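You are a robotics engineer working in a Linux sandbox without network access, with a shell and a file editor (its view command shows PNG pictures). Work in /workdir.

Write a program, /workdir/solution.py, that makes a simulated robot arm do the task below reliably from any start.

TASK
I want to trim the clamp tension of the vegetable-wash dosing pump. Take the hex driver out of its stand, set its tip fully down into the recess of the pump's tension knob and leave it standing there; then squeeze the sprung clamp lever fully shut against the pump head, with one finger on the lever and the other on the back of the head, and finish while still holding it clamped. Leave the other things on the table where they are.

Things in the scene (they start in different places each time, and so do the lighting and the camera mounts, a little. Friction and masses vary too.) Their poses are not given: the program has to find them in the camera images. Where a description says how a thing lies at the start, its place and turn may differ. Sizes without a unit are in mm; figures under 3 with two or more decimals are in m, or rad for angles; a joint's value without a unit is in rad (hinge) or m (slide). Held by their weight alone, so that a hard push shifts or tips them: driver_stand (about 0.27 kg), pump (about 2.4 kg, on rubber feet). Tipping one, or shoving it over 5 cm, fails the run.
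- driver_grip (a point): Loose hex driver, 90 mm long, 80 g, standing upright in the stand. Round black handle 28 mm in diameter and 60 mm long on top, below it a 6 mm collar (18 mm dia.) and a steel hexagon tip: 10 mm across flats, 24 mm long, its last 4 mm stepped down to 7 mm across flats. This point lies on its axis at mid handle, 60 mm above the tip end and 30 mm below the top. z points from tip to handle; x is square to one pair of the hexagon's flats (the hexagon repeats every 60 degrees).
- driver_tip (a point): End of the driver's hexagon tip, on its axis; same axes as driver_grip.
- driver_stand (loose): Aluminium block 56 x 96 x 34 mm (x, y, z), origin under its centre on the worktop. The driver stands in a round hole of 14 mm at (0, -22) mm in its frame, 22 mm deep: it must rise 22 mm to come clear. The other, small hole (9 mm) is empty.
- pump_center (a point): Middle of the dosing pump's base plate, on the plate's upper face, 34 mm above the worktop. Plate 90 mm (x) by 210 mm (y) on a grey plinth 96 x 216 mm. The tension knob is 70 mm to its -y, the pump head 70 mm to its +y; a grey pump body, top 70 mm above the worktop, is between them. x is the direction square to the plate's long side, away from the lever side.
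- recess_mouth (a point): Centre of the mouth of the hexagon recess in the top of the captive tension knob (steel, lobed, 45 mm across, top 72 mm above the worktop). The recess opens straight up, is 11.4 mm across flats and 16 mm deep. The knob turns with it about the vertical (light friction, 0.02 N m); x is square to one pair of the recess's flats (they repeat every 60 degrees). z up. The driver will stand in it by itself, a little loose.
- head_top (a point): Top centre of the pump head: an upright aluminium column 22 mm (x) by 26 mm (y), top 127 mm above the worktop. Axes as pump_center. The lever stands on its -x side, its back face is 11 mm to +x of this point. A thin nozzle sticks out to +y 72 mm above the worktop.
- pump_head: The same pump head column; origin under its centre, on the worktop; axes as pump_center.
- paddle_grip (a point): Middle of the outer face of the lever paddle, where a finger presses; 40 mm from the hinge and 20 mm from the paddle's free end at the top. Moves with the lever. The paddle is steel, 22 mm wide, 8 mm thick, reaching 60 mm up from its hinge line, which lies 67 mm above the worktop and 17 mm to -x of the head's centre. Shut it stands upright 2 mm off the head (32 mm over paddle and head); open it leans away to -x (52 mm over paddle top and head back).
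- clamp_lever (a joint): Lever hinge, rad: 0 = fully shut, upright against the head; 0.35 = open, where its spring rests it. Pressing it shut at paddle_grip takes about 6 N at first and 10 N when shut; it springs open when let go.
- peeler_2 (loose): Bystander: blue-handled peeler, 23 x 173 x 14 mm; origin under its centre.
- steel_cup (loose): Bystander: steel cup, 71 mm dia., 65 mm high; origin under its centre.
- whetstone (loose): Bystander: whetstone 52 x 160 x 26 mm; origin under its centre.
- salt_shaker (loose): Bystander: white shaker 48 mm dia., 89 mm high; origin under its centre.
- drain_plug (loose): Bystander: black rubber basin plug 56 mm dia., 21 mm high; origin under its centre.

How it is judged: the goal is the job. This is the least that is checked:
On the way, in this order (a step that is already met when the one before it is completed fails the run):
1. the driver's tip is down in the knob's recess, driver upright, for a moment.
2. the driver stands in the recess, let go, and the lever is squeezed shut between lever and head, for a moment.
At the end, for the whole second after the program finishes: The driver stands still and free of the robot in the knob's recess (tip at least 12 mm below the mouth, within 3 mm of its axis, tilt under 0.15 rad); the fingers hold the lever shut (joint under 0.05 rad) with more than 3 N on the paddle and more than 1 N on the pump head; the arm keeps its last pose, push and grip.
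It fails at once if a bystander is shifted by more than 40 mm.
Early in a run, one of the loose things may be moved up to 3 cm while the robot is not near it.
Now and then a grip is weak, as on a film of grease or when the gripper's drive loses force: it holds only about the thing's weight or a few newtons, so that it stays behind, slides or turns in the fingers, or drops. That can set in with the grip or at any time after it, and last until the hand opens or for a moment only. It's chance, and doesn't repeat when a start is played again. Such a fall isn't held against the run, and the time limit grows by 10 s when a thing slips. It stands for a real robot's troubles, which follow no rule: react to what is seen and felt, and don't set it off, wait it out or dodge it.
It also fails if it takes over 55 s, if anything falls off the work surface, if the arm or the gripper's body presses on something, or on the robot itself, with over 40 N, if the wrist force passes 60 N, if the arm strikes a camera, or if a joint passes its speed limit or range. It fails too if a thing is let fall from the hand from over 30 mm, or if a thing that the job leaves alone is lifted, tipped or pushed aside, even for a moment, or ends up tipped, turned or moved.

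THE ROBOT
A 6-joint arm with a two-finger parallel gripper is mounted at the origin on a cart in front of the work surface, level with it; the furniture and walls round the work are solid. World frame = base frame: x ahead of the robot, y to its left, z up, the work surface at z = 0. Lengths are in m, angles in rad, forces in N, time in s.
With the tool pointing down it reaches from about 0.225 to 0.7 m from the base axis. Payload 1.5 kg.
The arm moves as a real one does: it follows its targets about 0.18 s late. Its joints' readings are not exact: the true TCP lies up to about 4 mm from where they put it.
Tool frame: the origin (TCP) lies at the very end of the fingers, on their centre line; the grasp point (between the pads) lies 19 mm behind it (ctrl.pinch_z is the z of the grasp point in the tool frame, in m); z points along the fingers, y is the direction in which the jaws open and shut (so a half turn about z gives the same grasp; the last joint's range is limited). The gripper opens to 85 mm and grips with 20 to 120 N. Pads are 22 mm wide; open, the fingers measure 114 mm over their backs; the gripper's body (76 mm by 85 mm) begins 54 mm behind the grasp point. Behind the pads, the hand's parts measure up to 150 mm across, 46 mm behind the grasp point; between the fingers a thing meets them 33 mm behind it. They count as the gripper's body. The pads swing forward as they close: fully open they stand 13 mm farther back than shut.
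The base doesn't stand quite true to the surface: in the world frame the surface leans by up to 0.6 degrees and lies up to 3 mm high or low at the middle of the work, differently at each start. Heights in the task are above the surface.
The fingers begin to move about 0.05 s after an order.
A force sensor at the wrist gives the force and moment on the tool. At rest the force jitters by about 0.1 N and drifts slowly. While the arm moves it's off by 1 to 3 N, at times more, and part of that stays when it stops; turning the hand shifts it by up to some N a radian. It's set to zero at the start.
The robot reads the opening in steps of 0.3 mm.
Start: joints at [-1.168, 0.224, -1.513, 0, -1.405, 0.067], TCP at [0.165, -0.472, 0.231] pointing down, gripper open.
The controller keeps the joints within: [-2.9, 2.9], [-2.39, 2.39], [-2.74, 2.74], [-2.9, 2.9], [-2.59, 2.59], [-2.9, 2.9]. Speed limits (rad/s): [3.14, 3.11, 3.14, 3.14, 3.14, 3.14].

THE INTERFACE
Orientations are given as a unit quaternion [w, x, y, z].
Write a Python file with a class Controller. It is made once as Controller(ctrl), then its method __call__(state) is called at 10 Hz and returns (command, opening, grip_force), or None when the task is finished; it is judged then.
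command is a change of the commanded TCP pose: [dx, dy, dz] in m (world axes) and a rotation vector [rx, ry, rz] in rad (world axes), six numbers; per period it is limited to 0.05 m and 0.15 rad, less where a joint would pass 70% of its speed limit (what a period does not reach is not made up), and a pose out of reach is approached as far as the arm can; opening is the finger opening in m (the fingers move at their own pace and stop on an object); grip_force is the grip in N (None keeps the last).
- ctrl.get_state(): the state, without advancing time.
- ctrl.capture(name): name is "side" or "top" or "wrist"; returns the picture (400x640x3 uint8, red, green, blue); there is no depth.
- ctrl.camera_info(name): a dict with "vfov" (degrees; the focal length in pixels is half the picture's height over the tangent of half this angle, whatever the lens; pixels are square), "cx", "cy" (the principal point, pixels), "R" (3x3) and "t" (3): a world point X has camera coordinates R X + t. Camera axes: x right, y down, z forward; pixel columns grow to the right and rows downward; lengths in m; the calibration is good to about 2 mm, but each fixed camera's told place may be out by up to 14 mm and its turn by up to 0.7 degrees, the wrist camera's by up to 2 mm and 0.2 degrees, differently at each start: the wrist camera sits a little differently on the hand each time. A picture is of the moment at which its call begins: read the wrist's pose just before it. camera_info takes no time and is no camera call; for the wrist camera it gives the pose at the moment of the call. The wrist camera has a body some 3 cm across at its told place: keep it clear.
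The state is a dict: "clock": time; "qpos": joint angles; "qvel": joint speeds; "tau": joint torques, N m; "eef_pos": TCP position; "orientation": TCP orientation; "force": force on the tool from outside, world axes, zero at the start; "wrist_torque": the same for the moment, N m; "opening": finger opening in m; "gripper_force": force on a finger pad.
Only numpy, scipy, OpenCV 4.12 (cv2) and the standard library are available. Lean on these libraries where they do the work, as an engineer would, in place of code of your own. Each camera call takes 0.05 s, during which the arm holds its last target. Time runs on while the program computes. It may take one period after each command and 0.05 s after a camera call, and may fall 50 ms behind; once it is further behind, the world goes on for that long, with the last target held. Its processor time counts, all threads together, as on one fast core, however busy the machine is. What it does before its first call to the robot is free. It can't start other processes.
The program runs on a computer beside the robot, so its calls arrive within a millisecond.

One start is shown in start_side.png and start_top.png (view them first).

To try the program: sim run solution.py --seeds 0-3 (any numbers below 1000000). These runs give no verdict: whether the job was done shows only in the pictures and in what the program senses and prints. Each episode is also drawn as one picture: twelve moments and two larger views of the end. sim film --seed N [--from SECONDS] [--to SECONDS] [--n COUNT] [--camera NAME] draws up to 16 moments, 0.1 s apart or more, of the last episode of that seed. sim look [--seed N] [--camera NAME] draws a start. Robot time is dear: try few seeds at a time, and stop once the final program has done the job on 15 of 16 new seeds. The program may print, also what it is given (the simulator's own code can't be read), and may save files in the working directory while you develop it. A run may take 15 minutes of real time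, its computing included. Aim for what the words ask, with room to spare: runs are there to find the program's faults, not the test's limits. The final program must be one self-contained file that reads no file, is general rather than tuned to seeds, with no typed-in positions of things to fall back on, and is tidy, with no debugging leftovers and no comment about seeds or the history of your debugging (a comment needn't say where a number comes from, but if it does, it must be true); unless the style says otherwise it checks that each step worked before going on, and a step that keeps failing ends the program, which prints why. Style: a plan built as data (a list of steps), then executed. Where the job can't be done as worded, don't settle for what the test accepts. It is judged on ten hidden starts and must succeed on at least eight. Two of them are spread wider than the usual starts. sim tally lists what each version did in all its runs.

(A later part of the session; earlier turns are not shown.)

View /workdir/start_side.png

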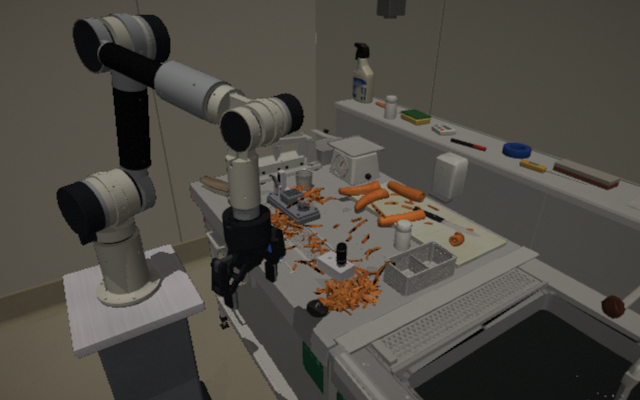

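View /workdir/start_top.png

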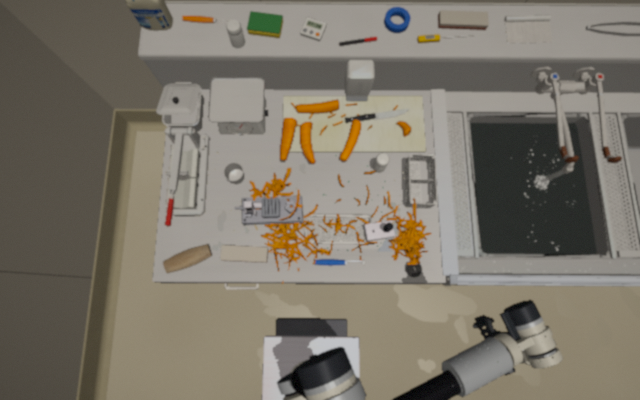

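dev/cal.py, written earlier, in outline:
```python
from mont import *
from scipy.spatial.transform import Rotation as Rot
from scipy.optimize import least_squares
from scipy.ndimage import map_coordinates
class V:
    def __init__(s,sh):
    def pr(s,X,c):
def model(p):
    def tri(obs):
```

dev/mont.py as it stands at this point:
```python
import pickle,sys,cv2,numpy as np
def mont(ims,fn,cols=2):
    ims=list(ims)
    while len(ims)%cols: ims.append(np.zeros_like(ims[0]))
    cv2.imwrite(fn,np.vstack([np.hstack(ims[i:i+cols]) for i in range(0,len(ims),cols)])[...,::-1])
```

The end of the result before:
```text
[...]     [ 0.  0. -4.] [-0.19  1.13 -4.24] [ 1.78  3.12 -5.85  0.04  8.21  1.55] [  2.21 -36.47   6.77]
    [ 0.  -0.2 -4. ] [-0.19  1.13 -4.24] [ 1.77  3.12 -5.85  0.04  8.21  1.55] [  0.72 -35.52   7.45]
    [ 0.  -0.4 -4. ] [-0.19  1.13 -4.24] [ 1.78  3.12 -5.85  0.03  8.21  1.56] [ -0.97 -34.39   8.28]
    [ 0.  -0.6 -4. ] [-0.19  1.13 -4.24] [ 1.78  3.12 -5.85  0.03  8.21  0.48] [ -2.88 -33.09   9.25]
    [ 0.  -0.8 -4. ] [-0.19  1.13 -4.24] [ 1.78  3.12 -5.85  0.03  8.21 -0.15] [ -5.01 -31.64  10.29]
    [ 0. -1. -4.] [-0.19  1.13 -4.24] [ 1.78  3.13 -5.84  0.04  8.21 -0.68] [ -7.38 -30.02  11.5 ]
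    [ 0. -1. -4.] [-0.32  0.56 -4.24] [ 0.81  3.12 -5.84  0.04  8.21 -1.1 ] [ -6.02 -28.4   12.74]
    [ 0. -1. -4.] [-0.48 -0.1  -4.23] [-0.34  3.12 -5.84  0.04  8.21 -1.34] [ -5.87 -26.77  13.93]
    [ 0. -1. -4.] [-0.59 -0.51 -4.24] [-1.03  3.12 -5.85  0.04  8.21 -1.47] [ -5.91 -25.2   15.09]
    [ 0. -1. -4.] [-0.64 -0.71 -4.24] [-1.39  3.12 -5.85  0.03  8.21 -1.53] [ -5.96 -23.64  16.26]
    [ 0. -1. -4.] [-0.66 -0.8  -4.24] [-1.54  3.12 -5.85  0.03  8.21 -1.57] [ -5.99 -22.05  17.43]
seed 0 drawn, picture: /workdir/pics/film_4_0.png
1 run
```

```bash
cd /workdir/dev; cat > t2.py <<'E'
from cal import *
S2=pickle.load(open('d/e2.pkl','rb'))
v=V(S2[1]);c=np.array([3.24,1.64,-1,.5,-7.3,4,.46,2.4]);o=-v.R.T@v.t;d=np.array([.4732,-.306,0])
e=np.cross([0,0,1],o-d);e/=np.linalg.norm(e);print(o-d)
y,z=np.meshgrid(np.arange(-25,25,.1),np.arange(115,25,-.1))
u=v.pr(d+y.reshape(-1,1)*e*1e-3+z.reshape(-1,1)*[0,0,1e-3],c).reshape(*y.shape,2).astype(np.float32)
im=cv2.remap(v.im,u,None,cv2.INTER_CUBIC);im=(255*(im/255)**.6).astype(np.uint8)
for k in range(30,115,5): cv2.line(im,(0,(115-k)*10),(60,(115-k)*10),(255,0,0));cv2.putText(im,str(k),(0,(115-k)*10),0,.5,(255,0,0))
a=cv2.resize(S2[5][3][215:305,280:370],None,fx=10,fy=10,interpolation=cv2.INTER_CUBIC)
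cv2.imwrite('../m1.png',np.hstack([im,(255*(a/255)**.6).astype(np.uint8)])[...,::-1])
E
python3 t2.py
```

View /workdir/m1.png

```text
[-0.068 -0.212  0.148]
```

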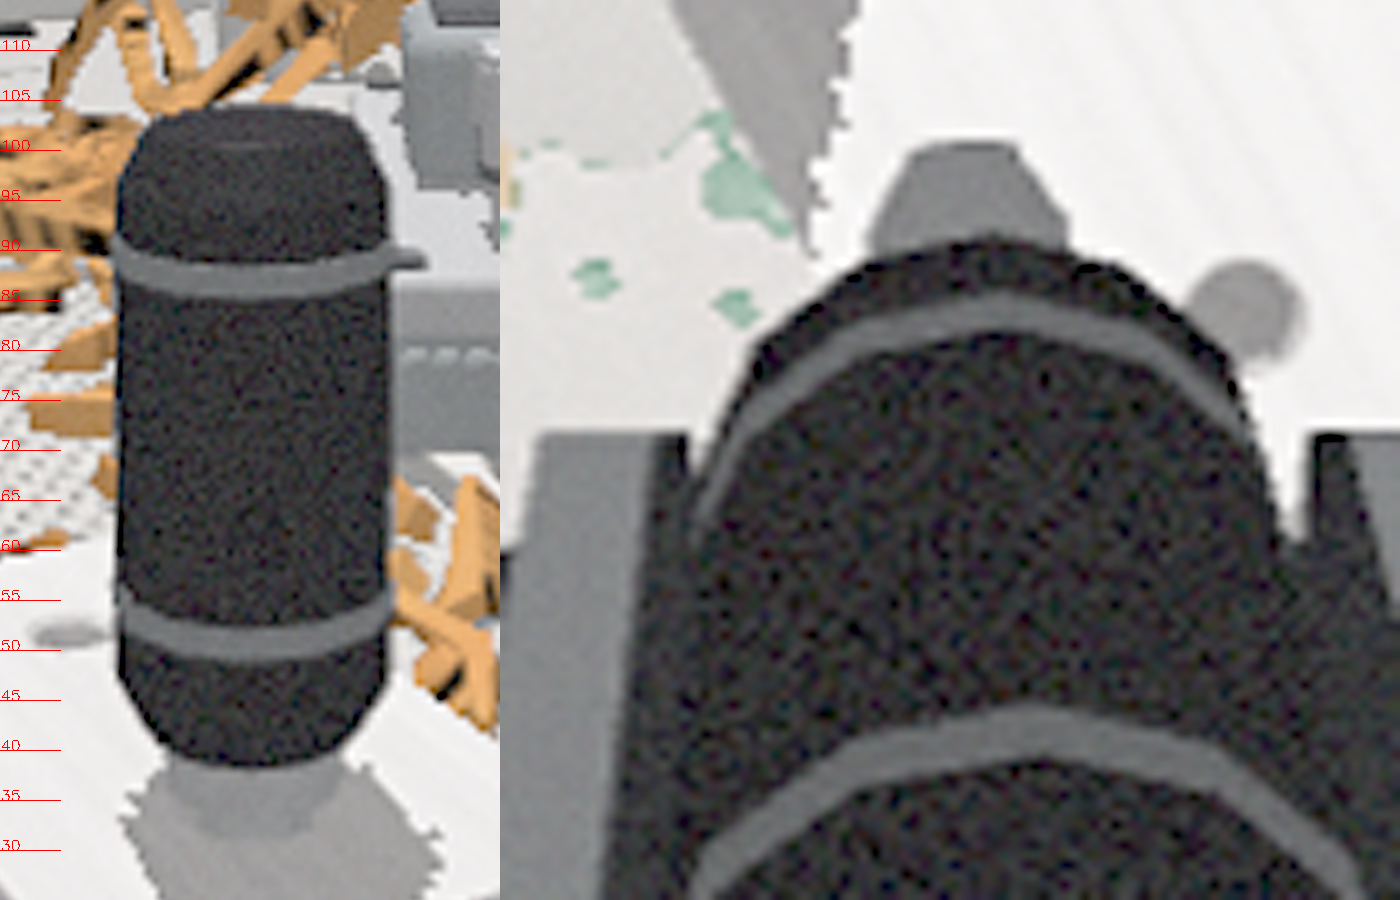

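```bash
cd /workdir; cat > solution.py <<'E'
"""Stand the hex driver in the pump's tension knob, then hold the clamp lever shut.

The pump and the driver are found by fitting their edges in wrist-camera pictures. The tip is
aimed from pictures that show both, so that errors of the arm and of the camera mount cancel.
The job is the list PLAN at the end of the file. Poses are 4x4 matrices; units are m, rad, N, s.
"""
from collections import Counter, namedtuple

import cv2
import numpy as np
from scipy import ndimage
from scipy.optimize import least_squares
from scipy.spatial.transform import Rotation

cv2.setNumThreads(1)

MM = 1e-3
PERIOD = 0.1
SIXTH = np.pi / 3
X, Y, Z = np.eye(3)

# Pump, from the worktop under the middle of its plate.
MOUTH = np.array([0, -70, 72]) * MM
RECESS_FLATS, RECESS_DEPTH = 11.4 * MM, 16 * MM
HEAD_Y, HEAD_BACK, CLAMP_SHUT, CLAMP_OPEN = 70 * MM, 11 * MM, 32 * MM, 52 * MM
SCREWS = np.array([[x, y, 36] for x in (-36, 36) for y in (-95, 95)]) * MM
SCREW_RADIUS = 5 * MM
RIBS = np.array([[0, y, 70.3] for y in (-16, -4, 8, 20)]) * MM
RIB_HALF_LENGTH, RIB_HALF_WIDTH = 26.15 * MM, 2.3 * MM

# Driver, from the end of its tip. The handle's profile is (height, radius); it has two grey rings.
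HANDLE = np.array([[30, 10.5], [36, 13.8], [84, 13.8], [90, 10.5]]) * MM
HANDLE_MIDDLE, HANDLE_RADIUS = 60 * MM, 14 * MM
RINGS, RING_HALF_WIDTH = (42 * MM, 78 * MM), 1.6 * MM
HEX_FLATS, PILOT_LENGTH = 10 * MM, 4 * MM
TIP_IN_STAND = 12 * MM

# Hand.
WIDE_OPEN, HANDLE_OPEN = 85 * MM, 52 * MM
DRIVER_GRIP, CLAMP_GRIP = 50, 30
TCP_ABOVE_TIP = 47 * MM
CLAMP_HEIGHT = 96 * MM
TRAVEL_HEIGHT = 170 * MM

# Camera places from which the arm's whole reach over the worktop is seen.
SURVEY = [(0.48, -0.08, 0.53), (0.42, 0.2, 0.53), (0.42, -0.3, 0.53)]


class StepFailed(Exception):
    """A step's check did not pass; resume names the step to go on from, if not the usual one."""

    def __init__(self, why, resume=None):
        super().__init__(why)
        self.resume = resume


# ---------------------------------------------------------------- geometry

def pose(position=(0, 0, 0), turn=(0, 0, 0)):
    result = np.eye(4)
    result[:3, :3] = cv2.Rodrigues(np.array(turn, float))[0]
    result[:3, 3] = position
    return result


def pointing_down(position, yaw):
    return pose(position, yaw * Z) @ pose(turn=np.pi * X)


def apply(frame, points):
    return np.asarray(points) @ frame[:3, :3].T + frame[:3, 3]


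def yaw_of(frame):
    return np.arctan2(frame[1, 0], frame[0, 0])


def tilt_of(frame):
    return np.arccos(np.clip(frame[2, 2], -1, 1))


def difference(goal, start):
    """Shift and rotation vector, in world axes, that take start to goal."""
    turn = Rotation.from_matrix(goal[:3, :3] @ start[:3, :3].T).as_rotvec()
    return np.r_[goal[:3, 3] - start[:3, 3], turn]


def displaced(frame, change):
    result = pose(frame[:3, 3] + change[:3], change[3:])
    result[:3, :3] = result[:3, :3] @ frame[:3, :3]
    return result


def wrap(angle, period=2 * np.pi):
    return (angle + period / 2) % period - period / 2


def unit(vectors):
    return vectors / (np.linalg.norm(vectors, axis=-1, keepdims=True) + 1e-12)


def spokes(angles):
    return np.stack([np.cos(angles), np.sin(angles), np.zeros_like(angles)], -1)


def circle(count):
    return spokes(np.arange(count) * 2 * np.pi / count)


# ---------------------------------------------------------------- pictures and edge fitting

class View(namedtuple("View", "image value focal centre to_camera tool")):
    """A picture, its brightest channel, and the camera and the tool at the time it was taken."""

    @property
    def eye(self):
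        return np.linalg.inv(self.to_camera)[:3, 3]

    def within(self, frame):
        """The same view for points given in another frame."""
        return self._replace(to_camera=self.to_camera @ frame)

    def project(self, points):
        seen = apply(self.to_camera, points)
        return seen[..., :2] / seen[..., 2:] * self.focal + self.centre

    def ray(self, pixel):
        return unit(np.r_[(pixel - self.centre) / self.focal, 1] @ self.to_camera[:3, :3])

    def on_level(self, pixel, height):
        ray = self.ray(pixel)
        return self.eye + ray * (height - self.eye[2]) / ray[2]


def sample(image, pixels):
    """Interpolated values at a two-dimensional array of pixels."""
    return cv2.remap(image, pixels.astype(np.float32), None, cv2.INTER_LINEAR,
                     borderMode=cv2.BORDER_REPLICATE)


def picture_normals(view, points, tangents, brightward):
    """Unit normals in the picture of edges that run along tangents, towards their bright side."""
    pixels = view.project(points)
    normals = unit(view.project(points + 0.1 * MM * tangents) - pixels)[:, ::-1] * [1, -1]
    side = np.sum(normals * (view.project(points + 0.1 * MM * brightward) - pixels), 1)
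    return normals * np.sign(side)[:, None]


def find_edges(view, points, normals, reach):
    """The strongest dark-to-bright step within reach pixels of each point, and where there is one."""
    pixels = view.project(points)
    offsets = np.arange(-reach - 1.5, reach + 1.6, 0.25)
    profiles = sample(view.value, pixels[:, None] + offsets[:, None] * normals[:, None])
    slope = ndimage.gaussian_filter1d(profiles, 2, order=1, axis=1)[:, 6:-6]
    level = ndimage.minimum_filter1d(profiles, 13, axis=1)[:, 6:-6] + 10
    strength = slope / level * (slope == ndimage.maximum_filter1d(slope, 5, axis=1))
    best = strength[:, 1:-1].argmax(1) + 1
    rows = np.arange(len(points))
    before, peak, after = (slope[rows, best + k] for k in (-1, 0, 1))
    shift = offsets[6 + best] + 0.125 * (after - before) / np.maximum(2 * peak - before - after, 1e-6)
    inside = np.all((pixels > 3) & (pixels < np.array(view.value.shape[::-1]) - 4), 1)
    return pixels + shift[:, None] * normals, inside & (strength[rows, best] > 0.025)


def fit(edges, views, guess, spread, reaches=(5, 3, 2), pivot=(0, 0, 0)):
    """Fit a thing's pose to its edges. Returns the pose and the share of its edges that agree.

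    spread is how far the guess may be out, as shifts and turns about pivot in the thing's axes.
    """
    before, after = guess @ pose(pivot), pose(-np.array(pivot))
    spread = np.array(spread)

    def placed(change):
        return before @ pose(*(change * spread).reshape(2, 3)) @ after

    def misfit(change, matches):
        frame = placed(change)
        gaps = [np.sum((view.within(frame).project(points) - pixels) * normals, 1)
                for view, points, pixels, normals in matches]
        return np.concatenate(gaps)

    def cost(change, matches, scale):
        gaps = misfit(change, matches)
        return np.r_[np.sign(gaps) * scale * np.sqrt(np.log1p((gaps / scale) ** 2)), change]

    change = np.zeros(6)
    for reach in reaches:
        matches, total = [], 0
        for view in views:
            local = view.within(placed(change))
            points, normals = edges(local)
            pixels, found = find_edges(local, points, normals, reach)
            matches.append((view, points[found], pixels[found], normals[found]))
            total += len(points)
        change = least_squares(cost, change, args=(matches, reach / 4), method="lm",
                               x_scale=1.0, ftol=1e-3, max_nfev=60).x
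    return placed(change), np.sum(np.abs(misfit(change, matches)) < 0.8) / total


def peaks(score, size, count):
    """Rows and columns of the highest local maxima."""
    places = np.argwhere((score == ndimage.maximum_filter(score, size)) & (score > 0))
    return places[np.argsort(-score[tuple(places.T)])[:count]]


# ---------------------------------------------------------------- the pump

def pump_marks():
    """Points round the dark screw heads and ribs, and the outward direction at each."""
    marks = [(screw + SCREW_RADIUS * out, out) for screw in SCREWS for out in circle(20)]
    for rib in RIBS:
        for side in (-1, 1):
            marks += [(rib + [along * RIB_HALF_LENGTH, side * RIB_HALF_WIDTH, 0], side * Y)
                      for along in np.linspace(-0.85, 0.85, 6)]
            marks += [(rib + [side * RIB_HALF_LENGTH, across * MM, 0], side * X)
                      for across in (-0.5, 0.5)]
    return np.array(marks).transpose(1, 0, 2)


PUMP_POINTS, PUMP_OUTWARD = pump_marks()


def pump_edges(view):
    return PUMP_POINTS, picture_normals(view, PUMP_POINTS, np.cross(Z, PUMP_OUTWARD), PUMP_OUTWARD)


def fit_pump(view, guess):
    upright = pose(apply(guess, MOUTH), yaw_of(guess) * Z) @ pose(-MOUTH)
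    return fit(pump_edges, [view], upright, [5 * MM, 5 * MM, 4 * MM, 0.006, 0.006, 0.1], pivot=MOUTH)


def find_pump(view):
    """Search a picture for the ribs at every turn; return the best pose and its agreement."""
    cell, level = 1.5 * MM, RIBS[0, 2]
    rows, columns = view.value.shape
    corners = np.array([view.on_level(np.array([u, v]), level) for u in (0, columns) for v in (0, rows)])
    low, high = corners.min(0), corners.max(0)
    grid = np.stack(np.meshgrid(np.arange(low[0], high[0], cell), np.arange(low[1], high[1], cell),
                                [level], indexing="ij"), -1)[:, :, 0]
    flat = np.log(sample(view.value, view.project(grid)) + 10)
    dark = np.minimum(cv2.morphologyEx(flat, cv2.MORPH_BLACKHAT, np.ones((5, 5))), 0.4)
    middle = RIBS.mean(0)
    patch = np.moveaxis(np.mgrid[-20:21, -20:21, 0:1], 0, -1)[:, :, 0] * cell
    yaws = np.arange(-12, 12) * np.pi / 24
    scores = []
    for yaw in yaws:
        away = np.abs(apply(pose(middle, -yaw * Z), patch)[:, :, None] - RIBS)
        ribs = np.any((away[..., 0] < RIB_HALF_LENGTH) & (away[..., 1] < RIB_HALF_WIDTH), -1)
        template = cv2.GaussianBlur(ribs.astype(np.float32), (0, 0), 0.8)
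        scores.append(cv2.matchTemplate(dark, template, cv2.TM_CCOEFF))
    scores = np.array(scores)
    fits = [fit_pump(view, pose(grid[i + 20, j + 20], (yaws[scores[:, i, j].argmax()] + flip) * Z)
                     @ pose(-middle))
            for i, j in peaks(scores.max(0), 7, 3) for flip in (0, np.pi)]
    return max(fits, key=lambda found: found[1], default=(None, 0))


def recess_turn(view, pump):
    """Direction of the recess's flats in the pump's frame, and how clearly it shows (0 to 1)."""
    patch = np.moveaxis(np.mgrid[-40:41, -40:41, 0:1], 0, -1)[:, :, 0] * 0.25 * MM
    flat = np.log(sample(view.value, view.within(pump).project(MOUTH + patch)) + 10)
    slope = (ndimage.gaussian_filter(flat, 1.5, order=(1, 0))
             + 1j * ndimage.gaussian_filter(flat, 1.5, order=(0, 1)))
    slope = slope[np.linalg.norm(patch, axis=-1) < 0.75 * RECESS_FLATS]
    sixfold = np.average(np.exp(6j * np.angle(slope)), weights=np.abs(slope) ** 2)
    return np.angle(sixfold) / 6, np.abs(sixfold)


# ---------------------------------------------------------------- the driver

HANDLE_RIMS = np.vstack([height * Z + radius * circle(72) for height, radius in HANDLE])


def handle_edges(view, held=False):
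    """The handle's outline and rings; if held, without the flanks that lie against the fingers."""
    eye = view.eye
    facing = np.arctan2(eye[1], eye[0])
    half_seen = np.arccos(min(1, HANDLE_RADIUS / np.hypot(*eye[:2])))
    outward = circle(36)[:, :2]
    ends = HANDLE_RIMS[(view.project(HANDLE_RIMS) @ outward.T).argmax(0)]
    frontal = unit(ends * [1, 1, 0]) @ spokes(facing)
    keep = (frontal > 0.3) | (frontal < -0.75) | (not held)
    parts = [(ends[keep], outward[keep])]
    if half_seen > 1.1:
        arc = spokes(facing + np.linspace(-0.75, 0.75, 15) * half_seen)
        for height in RINGS:
            for side in (-1, 1):
                points = HANDLE_RADIUS * arc + (height + side * RING_HALF_WIDTH) * Z
                parts.append((points, picture_normals(view, points, np.cross(Z, arc), -side * Z)))
        for out in () if held else spokes(facing + np.array([-1, 1]) * half_seen):
            points = HANDLE[1, 1] * out + np.linspace(47, 73, 8)[:, None] * MM * Z
            parts.append((points, picture_normals(view, points, Z, out)))
    return tuple(np.vstack(part) for part in zip(*parts))


def fit_driver(views, guess, rise=3 * MM, lean=0.03, reaches=(7, 4, 2)):
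    spread = [10 * MM, 10 * MM, rise, lean, lean, 0]
    return fit(handle_edges, views, guess, spread, reaches, HANDLE_MIDDLE * Z)


def fit_held(view, guess, slide, reaches=(5, 3, 2)):
    """The driver's pose in the tool frame. The pads let it swing about their normal only."""
    return fit(lambda local: handle_edges(local, held=True), [view.within(view.tool)], guess,
               [5 * MM, 5 * MM, slide, 0.01, 0.2, 0], reaches, HANDLE_MIDDLE * Z)


def black_spots(view, height, count=6):
    """Pixels at the middle of dark patches about as wide as the handle at this height."""
    radius = view.focal * HANDLE_RADIUS / (view.eye[2] - height)
    small = cv2.resize(np.log(view.value + 10), None, fx=0.25, fy=0.25, interpolation=cv2.INTER_AREA)
    inner, outer = (cv2.getStructuringElement(cv2.MORPH_ELLIPSE, (2 * int(k * radius / 4) + 1,) * 2)
                    for k in (0.6, 2))
    narrow = cv2.morphologyEx(cv2.morphologyEx(small, cv2.MORPH_BLACKHAT, outer), cv2.MORPH_OPEN, inner)
    score = cv2.GaussianBlur(narrow, (0, 0), radius / 4)
    return peaks(score, len(outer), count)[:, ::-1] * 4 + 1.5


def find_standing(view, tip_height):
    """Search a picture for the upright driver; return the best pose and its agreement."""
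    level = tip_height + HANDLE_MIDDLE
    fits = [fit_driver([view], pose(view.on_level(spot, level) - HANDLE_MIDDLE * Z))
            for spot in black_spots(view, level)]
    return max(fits, key=lambda found: found[1], default=(None, 0))


def hexagon_turn(views, held):
    """Direction of the held tip's flats about the driver's axis, from its outline."""
    turns = np.arange(-15, 15) * SIXTH / 30
    shifts = np.moveaxis(np.mgrid[-3:3.1:0.5, -3:3.1:0.5], 0, -1).reshape(-1, 1, 2)
    local = views[0].within(views[0].tool @ held)
    facing = unit(local.eye * [1, 1, 0])
    handle = cv2.convexHull(local.project(HANDLE_RIMS).astype(np.float32))
    scores = []
    for turn in turns:
        around = np.arctan2(facing[1], facing[0]) + np.linspace(-1.4, 1.4, 40)
        off_flat = wrap(around - turn, SIXTH)
        points = spokes(around) * (HEX_FLATS / 2 / np.cos(off_flat))[:, None] + PILOT_LENGTH * Z
        out = spokes(around - off_flat)
        pixels, normals = local.project(points), picture_normals(local, points, np.cross(Z, out), out)
        clear = np.array([cv2.pointPolygonTest(handle, tuple(p), True) < -2 for p in pixels])
        pixels, normals = pixels[clear] + shifts, 0.6 * normals[clear]
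        tangents = normals[:, ::-1] * [1, -1]
        score = np.zeros(len(shifts))
        for view in views if clear.any() else ():
            across, along = (np.abs(sample(view.value, pixels + d) - sample(view.value, pixels - d))
                             for d in (normals, tangents))
            score += np.mean(across - 2 * along, 1)
        scores.append(score.max())
    return turns[np.argmax(ndimage.gaussian_filter1d(scores, 1, mode="wrap"))]


# ---------------------------------------------------------------- the robot

class Controller:
    """Works through PLAN. Steps are generators that yield one change of pose per period."""

    def __init__(self, ctrl):
        self.ctrl = ctrl
        self.target = self.tool
        self.opening, self.grip = WIDE_OPEN, DRIVER_GRIP
        self.camera_shift = np.zeros(3)   # correction of the camera's place, in the tool frame
        self.pump = self.driver = None    # poses in the world
        self.held = None                  # the driver's pose in the tool frame
        self.recess_turn = self.hexagon_turn = 0.0
        self.tip_views = []
        self.commands = self.execute(PLAN)

    def __call__(self, state):
        change = next(self.commands, None)
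        if change is None:
            return None
        self.target = displaced(self.target, change)
        return change, self.opening, self.grip

    def execute(self, plan):
        names = [step.name for step in plan]
        failures = Counter()
        index = 0
        while index < len(plan):
            step = plan[index]
            try:
                yield from step.action(self)
                index += 1
            except StepFailed as failure:
                failures[step.name] += 1
                print(f"{self.state['clock']:.1f} s: '{step.name}' failed: {failure}")
                if failures[step.name] >= step.tries:
                    print(f"Giving up: '{step.name}' failed {step.tries} times.")
                    return
                index = names.index(failure.resume or step.resume)
        print(f"{self.state['clock']:.1f} s: the driver stands in the knob and the lever is held shut.")

    # ---- sensing

    @property
    def state(self):
        return self.ctrl.get_state()

    @property
    def tool(self):
        state = self.state
        return pose(state["eef_pos"], Rotation.from_quat(np.roll(state["orientation"], -1)).as_rotvec())

    def to_camera(self):
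        info, tool = self.ctrl.camera_info("wrist"), self.tool
        told = np.vstack([np.c_[info["R"], info["t"]], [0, 0, 0, 1]])
        return told @ pose(-tool[:3, :3] @ self.camera_shift)

    def look(self):
        info, to_camera, tool = self.ctrl.camera_info("wrist"), self.to_camera(), self.tool
        image = self.ctrl.capture("wrist")
        value = cv2.GaussianBlur(np.maximum.reduce(cv2.split(image)).astype(np.float32), (0, 0), 0.6)
        focal = len(image) / 2 / np.tan(np.radians(info["vfov"]) / 2)
        return View(image, value, focal, np.array([info["cx"], info["cy"]]), to_camera, tool)

    def track_pump(self, view):
        pump, agreement = fit_pump(view, self.pump)
        if agreement < 0.35:
            pump, agreement = find_pump(view)
        if agreement < 0.35:
            raise StepFailed("the pump is not recognised")
        self.pump = pump

    def track_held(self, view):
        """Measure the driver in the fingers, following it if it has slid or swung."""
        if self.state["opening"] < HANDLE_RADIUS:
            raise StepFailed("the driver is not in the fingers", "find driver")
        held, agreement = fit_held(view, self.held, 0)
        if agreement < 0.6:
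            raise StepFailed("the driver has slipped", "find driver")
        self.held = held

    def tip_offset(self):
        """The held tip's place from the mouth of the recess."""
        return apply(self.tool, self.held[:3, 3]) - apply(self.pump, MOUTH)

    # ---- moving

    def wait(self, seconds):
        for _ in range(round(seconds / PERIOD)):
            yield np.zeros(6)

    def move(self, goal, speed=0.3, settle=0.3):
        """Go to a pose in a straight line, with a soft start and stop."""
        change = difference(goal, self.target)
        distance = np.linalg.norm(change[:3])
        seconds = max(distance / speed, np.linalg.norm(change[3:]) / 0.9, 1.8 * np.sqrt(distance), PERIOD)
        for share in np.diff(-np.cos(np.linspace(0, np.pi, int(np.ceil(seconds / PERIOD)) + 1))) / 2:
            yield share * change
        yield from self.wait(settle)

    def move_camera(self, place, yaw, pitch=0.0):
        hand = pointing_down((0, 0, 0), yaw) @ pose(turn=pitch * Y)
        mount = np.linalg.inv(self.to_camera() @ self.tool)[:3, 3]
        yield from self.move(pose(place - apply(hand, mount)) @ hand, settle=0.4)

    def rise(self, height, speed=0.2, settle=0.0):
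        if height > self.target[2, 3]:
            yield from self.move(pose((height - self.target[2, 3]) * Z) @ self.target, speed, settle)

    def set_fingers(self, opening):
        """Order an opening and wait until the fingers have stopped."""
        self.opening = opening
        yield from self.wait(0.1)
        for _ in range(12):
            before = self.state["opening"]
            yield from self.wait(0.1)
            if abs(self.state["opening"] - before) < 0.5 * MM:
                return

    def over_recess(self, offset):
        """Tool pose that holds the driver upright, flats matched, with its tip at offset from the mouth."""
        yaw = yaw_of(self.pump) + wrap(self.recess_turn - self.hexagon_turn, SIXTH)
        return pose(apply(self.pump, MOUTH) + offset, yaw * Z) @ np.linalg.inv(self.held)

    # ---- steps

    def survey(self):
        for place in SURVEY:
            yield from self.move_camera(place, 0.0, pitch=0.33)
            view = self.look()
            if self.pump is None:
                pump, agreement = find_pump(view)
                self.pump = pump if agreement > 0.5 else None
            if self.driver is None:
                driver, agreement = find_standing(view, TIP_IN_STAND)
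                self.driver = driver if agreement > 0.5 else None
            if self.pump is not None and self.driver is not None:
                return
        raise StepFailed(f"the {'pump' if self.pump is None else 'driver'} is nowhere to be seen")

    def inspect_knob(self):
        yield from self.move_camera(apply(self.pump, MOUTH) + 0.23 * Z, 0.0)
        view = self.look()
        pump, agreement = find_pump(view)
        if agreement < 0.5:
            self.pump = None
            raise StepFailed("the pump is not where it was seen", "survey")
        self.pump = pump
        self.recess_turn, clarity = recess_turn(view, pump)
        if clarity < 0.1 or np.linalg.norm((apply(pump, MOUTH) - view.eye)[:2]) > 40 * MM:
            raise StepFailed("no hexagon recess under the camera")

    def find_driver(self):
        if self.opening < WIDE_OPEN:
            yield from self.set_fingers(WIDE_OPEN)
            yield from self.rise(TRAVEL_HEIGHT)
        yield from self.move_camera(np.r_[self.driver[:2, 3], 0.3], 0.0)
        above = self.look()
        driver, agreement = find_standing(above, self.pump[2, 3] + TIP_IN_STAND)
        if agreement < 0.6:
            self.driver = None
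            raise StepFailed("the driver is not where it was seen", "survey")
        self.driver = driver
        yield from self.move(pointing_down(driver[:3, 3] + 110 * MM * Z, 0.0), settle=0.5)
        self.driver, agreement = fit_driver([above, self.look()], driver, lean=0.05)
        if agreement < 0.6:
            raise StepFailed("two views of the driver do not agree")

    def grasp_driver(self):
        driver = self.driver @ pose(turn=-yaw_of(self.driver) * Z)
        self.opening, self.grip = HANDLE_OPEN, DRIVER_GRIP
        yield from self.move(driver @ pose(TCP_ABOVE_TIP * Z, np.pi * X), 0.1)
        yield from self.set_fingers(0.0)
        if abs(self.state["opening"] - 2 * HANDLE_RADIUS) > 3 * MM:
            raise StepFailed("the fingers did not close on the handle")
        self.held = np.linalg.inv(self.tool) @ driver

    def lift_driver(self):
        yield from self.rise(self.target[2, 3] + 40 * MM, 0.06)
        self.tip_views = [self.look()]
        yield from self.rise(self.target[2, 3] + 45 * MM)
        self.tip_views.append(self.look())
        self.track_held(self.tip_views[-1])

    def carry_driver(self):
        # The pads centre the handle, so what offset the camera sees between them is its own.
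        offset = apply(self.held, HANDLE_MIDDLE * Z) * Y
        self.hexagon_turn = hexagon_turn(self.tip_views, self.held)
        self.camera_shift -= offset
        self.held = pose(-offset) @ self.held
        yield from self.move(self.over_recess(25 * MM * Z - 5 * MM * Y), 0.2, settle=0.2)

    def aim_tip(self):
        # The joints stick when they reverse, so the tip comes down a slope that keeps them going one way.
        sideways = unit(np.cross(apply(self.pump, MOUTH), Z))
        yield from self.move(self.over_recess(25 * MM * Z + 5 * MM * sideways), 0.1, settle=0.1)
        view = self.look()
        self.track_held(view)
        self.track_pump(view)
        yield from self.move(self.over_recess(12 * MM * Z + 2 * MM * sideways), 0.04, settle=0.7)
        view = self.look()
        self.track_held(view)
        self.track_pump(view)
        yield from self.move(pose(3 * MM * Z - self.tip_offset()) @ self.target, 0.03, settle=0.6)
        view = self.look()
        self.track_held(view)
        self.track_pump(view)
        miss = np.linalg.norm(self.tip_offset()[:2])
        if miss > 0.6 * MM:
            raise StepFailed(f"the tip is {miss / MM:.1f} mm off the recess")

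    def insert_tip(self):
        free = self.state["force"][2]
        for _ in range(60):
            depth = -self.tip_offset()[2]
            if self.state["force"][2] - free > 3 or depth > RECESS_DEPTH + 3 * MM:
                break
            speed = 12 * MM if PILOT_LENGTH + MM < depth < RECESS_DEPTH - 6 * MM else 6 * MM
            yield np.r_[-speed * PERIOD * Z, 0, 0, 0]
        yield from self.wait(0.1)
        self.track_held(self.look())
        depth = -self.tip_offset()[2]
        if depth < RECESS_DEPTH - 2.5 * MM:
            raise StepFailed(f"the tip stopped {depth / MM:.1f} mm below the mouth")

    def release_driver(self):
        self.driver = self.tool @ self.held
        yield from self.set_fingers(HANDLE_OPEN)
        yield from self.rise(self.pump[2, 3] + TRAVEL_HEIGHT, 0.12)
        yield from self.set_fingers(WIDE_OPEN)
        view = self.look()
        self.track_pump(view)
        self.driver, agreement = fit_driver([view], self.driver, rise=MM, lean=0.1)
        offset = self.driver[:3, 3] - apply(self.pump, MOUTH - RECESS_DEPTH * Z)
        if agreement < 0.5 or np.linalg.norm(offset) > 5 * MM or tilt_of(self.driver) > 0.15:
            raise StepFailed("the driver does not stand in the recess")

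    def straddle_clamp(self):
        def hand(height):
            middle = [HEAD_BACK - CLAMP_OPEN / 2, HEAD_Y, height]
            return pointing_down(apply(self.pump, middle), wrap(yaw_of(self.pump), np.pi) - np.pi / 2)

        self.opening, self.grip = CLAMP_OPEN + 24 * MM, CLAMP_GRIP
        yield from self.move(hand(TRAVEL_HEIGHT), settle=0.4)
        self.track_pump(self.look())
        free = self.state["force"][2]
        for change in self.move(hand(CLAMP_HEIGHT), 0.06):
            if self.state["force"][2] - free > 8:
                yield from self.rise(TRAVEL_HEIGHT)
                raise StepFailed("a finger met something on the way down")
            yield change

    def squeeze_clamp(self):
        # The hand moves towards the head as it closes, so that one finger stays on the head's back.
        back, across = apply(self.pump, [HEAD_BACK, HEAD_Y, CLAMP_HEIGHT]), self.pump[:3, 0]
        yield from self.set_fingers(CLAMP_OPEN + 4 * MM)
        for _ in range(35):
            gap = 2 * (back - self.tool[:3, 3]) @ across
            if gap < CLAMP_SHUT + 2.5 * MM:
                break
            self.opening = gap
            yield np.r_[7 * MM * PERIOD * across, 0, 0, 0]
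        yield from self.set_fingers(0.0)
        for _ in range(8):
            yield from self.wait(0.1)
        state = self.state
        if abs(state["opening"] - CLAMP_SHUT) > 2 * MM or state["gripper_force"] < 0.6 * CLAMP_GRIP:
            yield from self.set_fingers(CLAMP_OPEN + 24 * MM)
            raise StepFailed("the lever is not held shut")


Step = namedtuple("Step", "name action resume tries")

PLAN = [
    Step("survey", Controller.survey, "survey", 2),
    Step("inspect knob", Controller.inspect_knob, "inspect knob", 3),
    Step("find driver", Controller.find_driver, "find driver", 4),
    Step("grasp driver", Controller.grasp_driver, "find driver", 3),
    Step("lift driver", Controller.lift_driver, "find driver", 4),
    Step("carry driver", Controller.carry_driver, "find driver", 3),
    Step("aim tip", Controller.aim_tip, "aim tip", 5),
    Step("insert tip", Controller.insert_tip, "aim tip", 5),
    Step("release driver", Controller.release_driver, "find driver", 3),
    Step("straddle clamp", Controller.straddle_clamp, "straddle clamp", 3),
    Step("squeeze clamp", Controller.squeeze_clamp, "straddle clamp", 4),
]
E
cat > dev/hook.py <<'E'

# ---- dev hooks
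import pickle,os,time,functools
np.set_printoptions(precision=2,suppress=True,linewidth=200)
_L={'views':[],'log':[],'cur':''}
def _w(name):
    f=globals()[name]
    def g(*a,**k):
        d=_L.get('d',0);_L['d']=d+1;t=time.process_time();r=f(*a,**k);_L['d']=d
        if d==0:
            if isinstance(r,tuple) and getattr(r[0],'shape',())==(4,4): o=f"{r[0][:3,3]*1e3} z{r[0][:3,2]} yaw {yaw_of(r[0]):.3f} ag {r[1]:.2f}"
            else: o=np.round(r,3) if r is not None else r
            _L['log'].append(f"     {name} v{len(_L['views'])-1} {o} ({time.process_time()-t:.2f}s)");_L['views'][-1]['res'].append((name,r))
        return r
    globals()[name]=g
for _n in ['fit_pump','find_pump','recess_turn','fit_driver','fit_held','find_standing','hexagon_turn','find_held','find_fallen','find_driver']:
    if _n in globals(): _w(_n)
def _s(st):
    def a(c):
        _L['cur']=st.name;_L['log'].append(f"{c.state['clock']:.2f} == {st.name}")
        try: yield from st.action(c)
        except StepFailed as e: _L['log'].append(f'FAILED {e}');raise
        finally:
            if st.name in('aim tip','insert tip'): print(f"  {c.state['clock']:.1f}",st.name,c.tip_offset()*1e3,c.state['force'],'turns',np.degrees([c.recess_turn,c.hexagon_turn]))
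            if st.name=='release driver' and c.driver is not None: print('  stands',(c.driver[:3,3]-apply(c.pump,MOUTH))*1e3,round(tilt_of(c.driver),3))
            if st.name=='straddle clamp': _L['f0']=c.state['force']
            if st.name=='squeeze clamp': print('  clamp',c.state['opening'],round(c.state['gripper_force'],1),c.state['force']-_L['f0'],apply(np.linalg.inv(c.pump),c.tool[:3,3])*1e3)
    return st._replace(action=a)
PLAN=[_s(s) for s in PLAN]
_C=Controller
class Controller(_C):
    def __init__(s,c):
        super().__init__(c);s.id='%06d'%(int(abs(c.camera_info('top')['t'][0])*1e9)%1000000);print('id',s.id)
    def look(s):
        v=super().look();_L['views'].append(dict(v=tuple(v._replace(value=None)),step=_L['cur'],t=s.state['clock'],res=[]));return v
    def dump(s):
        pickle.dump(_L['views'],open(f'dev/d/{s.id}.pkl','wb'));open(f'dev/d/{s.id}.log','w').write('\n'.join(_L['log']))
    def __call__(s,st):
        _L['log'].append(f"  . {st['clock']:.2f} p{st['eef_pos']*1e3} e{(st['eef_pos']-s.target[:3,3])*1e3} F{st['force']} M{st['wrist_torque']} o{st['opening']*1e3:.1f} g{st['gripper_force']:.1f}")
        try: r=super().__call__(st)
        except Exception: s.dump();raise
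        if r is None or (st['clock']>54.5 and int(st['clock']*10)%50==47): s.dump()
        return r
E
cat > dev/run.sh <<'E'
cd /workdir; cat solution.py dev/hook.py $2 > dev/dbg.py; sim run dev/dbg.py --seeds $1 | tee dev/last.txt | grep -v printed:
awk '/^seed [0-9]+:/{s=$2+0} /^ *id /{system("mv dev/d/"$2".pkl dev/d/s"s".pkl; mv dev/d/"$2".log dev/d/s"s".log")}' dev/last.txt
E
cat > dev/lib.py <<'E'
import sys;sys.path.insert(0,'/workdir');sys.dont_write_bytecode=True
from solution import *
from mont import *
np.set_printoptions(precision=3,suppress=True,linewidth=200)
def val(im): return cv2.GaussianBlur(im.max(2).astype(np.float32),(0,0),.6)
def old(sh):
    n,st,i,im=sh
    return View(im,val(im),200/np.tan(np.radians(i['vfov']/2)),np.array([i['cx'],i['cy']]),np.vstack([np.c_[i['R'],i['t']],[0,0,0,1]]),pose(st['eef_pos'],Rotation.from_quat(np.roll(st['orientation'],-1)).as_rotvec()))
def load(s):
    D=pickle.load(open(f'/workdir/dev/d/s{s}.pkl','rb'))
    for d in D: v=View(*d['v']);d['v']=v._replace(value=val(v.image))
    return D
def crop(v,c,h,pts=(),size=400,gam=.7):
    k=size/(2*h);M=np.array([[k,0,size/2-k*c[0]],[0,k,size/2-k*c[1]]]);im=cv2.warpAffine(v.image,M,(size,size),flags=cv2.INTER_CUBIC);im=(255*(im/255)**gam).astype(np.uint8)
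    for P,col in zip(pts,[(0,255,0),(255,0,0),(0,128,255)]):
        for u in v.project(P): cv2.circle(im,tuple(np.round((M[:,:2]@u+M[:,2])*8).astype(int)),8,col,-1,cv2.LINE_AA,3)
    return im
def hexa(turn,af): return spokes(turn+np.pi/6+np.arange(6)*SIXTH)*af/2/np.cos(np.pi/6)
E
cd dev; cat > t3.py <<'E'
from lib import *
import time
A=[old(s) for s in pickle.load(open('d/e1.pkl','rb'))];B=[old(s) for s in pickle.load(open('d/e2.pkl','rb'))]
for v in A[7:]+B[7:]:
    t=time.time();p,a=find_pump(v);print(apply(p,MOUTH)*1e3,yaw_of(p),a,recess_turn(v,p),time.time()-t)
o=[]
for v in A[2:7]+[B[2]]:
    t=time.time();p,a=find_standing(v,.013);print(p[:3,3]*1e3,p[:3,2],a,time.time()-t)
    o.append(crop(v,v.project(apply(p,.06*Z)),50,[apply(p,handle_edges(v.within(p))[0])]))
p,a=fit_driver([B[1],B[2]],p);print(p[:3,3]*1e3,p[:3,2],a)
v=B[1];o.append(crop(v,v.project(apply(p,.06*Z)),60,[apply(p,handle_edges(v.within(p))[0])]))
h0=np.linalg.inv(B[4].tool)@p@pose(turn=-1.9*Z);print(h0)
for sl in(0,.005):
  for v in [B[5]]+B[7:]:
    h,a=fit_held(v,h0,sl);print(h[:3,3]*1e3,h[:3,2],a,np.degrees(hexagon_turn([v],h)),apply(v.tool,h[:3,3])*1e3)
v=B[5];h,a=fit_held(v,h0,0);p=v.tool@h;o.append(crop(v,v.project(apply(p,.06*Z)),80,[apply(p,handle_edges(v.within(p),True)[0]),apply(p,hexa(0,.01)+.004*Z)]))
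mont(o,'../m1.png',4)
E
python3 t3.py
```

View /workdir/m1.png

```text
[ 606.101 -123.317   76.114] -0.33924399040654185 0.9027777777777778 (np.float32(0.070403226), np.float32(0.28826028)) 0.11962747573852539
[ 605.46  -123.506   75.126] -0.3463134338149815 0.5694444444444444 (np.float32(0.034293093), np.float32(0.58163345)) 0.08497333526611328
[654.726  14.867  74.25 ] 2.7906801037141156 0.5 (np.float32(-0.060028058), np.float32(0.10987635)) 0.09562921524047852
[ 602.911 -119.048   74.494] -0.3785452558247402 0.2777777777777778 (np.float32(0.046187382), np.float32(0.7107225)) 0.07918524742126465
[ 606.27  -121.658   76.03 ] -0.33891383200349734 0.9097222222222222 (np.float32(0.010207645), np.float32(0.47308725)) 0.10956406593322754
[ 605.18  -120.885   76.1  ] -0.3407226539281872 0.5625 (np.float32(0.016832007), np.float32(0.9979029)) 0.08675003051757812
[413.256 -54.862  71.14 ] -1.828941905868507 0.2638888888888889 (np.float32(-0.09734824), np.float32(0.09465657)) 0.09676361083984375
[423.742 -49.474  73.76 ] -1.832474065121104 0.1736111111111111 (np.float32(-0.068723075), np.float32(0.9994544)) 0.08169078826904297
[424.097 -49.542  73.45 ] -1.8341560778305326 0.1597222222222222 (np.float32(-0.064727925), np.float32(0.9997698)) 0.08774614334106445
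[555.991 -96.086  70.622] 1.2879614165900524 0.1597222222222222 (np.float32(-0.26840362), np.float32(0.2393146)) 0.08664584159851074
[392.403 -47.417  67.073] -1.8384392146116806 0.1597222222222222 (np.float32(-0.06122331), np.float32(0.9956503)) 0.09199738502502441
[ 473.285 -306.095   12.567] [-0.007  0.004  1.   ] 0.7053571428571429 0.06983685493469238
[ 472.531 -305.581   14.004] [-0.004 -0.004  1.   ] 0.7857142857142857 0.0709383487701416
[ 473.043 -306.953   14.634] [-0.    -0.005  1.   ] 0.8125 0.0634458065032959
[ 474.499 -308.372   14.247] [-0.002  0.006  1.   ] 0.8035714285714286 0.06804895401000977
[ 473.444 -308.425   12.804] [-0.005  0.003  1.   ] 0.7321428571428571 0.07648992538452148
[ 474.161 -303.917   14.479] [-0.012 -0.004  1.   ] 0.8125 0.06962394714355469
[ 473.791 -303.331   14.222] [-0.011 -0.009  1.   ] 0.6339285714285714
[[ 1.     0.     0.014 -0.003]
 [ 0.    -1.     0.007  0.001]
 [ 0.014 -0.007 -1.     0.047]
 [ 0.     0.     0.     1.   ]]
[-4.26   1.319 47.478] [ 0.025  0.005 -1.   ] 0.7195121951219512 4.0 [ 473.184 -301.893  102.747]
[-4.214  1.264 47.478] [ 0.025  0.006 -1.   ] 0.6829268292682927 4.0 [ 607.3   -118.85   103.336]
[-4.226  1.318 47.478] [ 0.025  0.005 -1.   ] 0.6829268292682927 4.0 [ 619.435 -118.314   77.145]
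[-4.248  1.396 47.479] [ 0.025  0.004 -1.   ] 0.6951219512195121 4.0 [ 620.996 -118.52    75.533]
[-4.284  1.252 47.477] [ 0.025  0.006 -1.   ] 0.6829268292682927 -4.0 [ 609.095 -116.833   74.823]
[-4.28   1.32  47.478] [ 0.025  0.005 -1.   ] 0.6829268292682927 -2.0 [ 609.204 -116.851   74.047]
[-3.937  1.282 46.322] [ 0.03   0.005 -1.   ] 0.7926829268292683 4.0 [ 473.116 -302.209  103.903]
[-3.813  1.221 46.028] [ 0.031  0.006 -1.   ] 0.7804878048780488 4.0 [ 607.211 -119.241  104.787]
[-3.824  1.278 46.073] [ 0.031  0.005 -1.   ] 0.7804878048780488 4.0 [ 619.343 -118.706   78.551]
[-3.86   1.312 46.183] [ 0.03   0.005 -1.   ] 0.7682926829268293 4.0 [ 620.945 -118.912   76.829]
[-3.876  1.227 46.027] [ 0.032  0.006 -0.999] 0.7804878048780488 0.0 [ 608.989 -117.225   76.274]
[-3.851  1.274 46.018] [ 0.031  0.005 -1.   ] 0.7804878048780488 -2.0 [ 609.11  -117.27    75.508]
```

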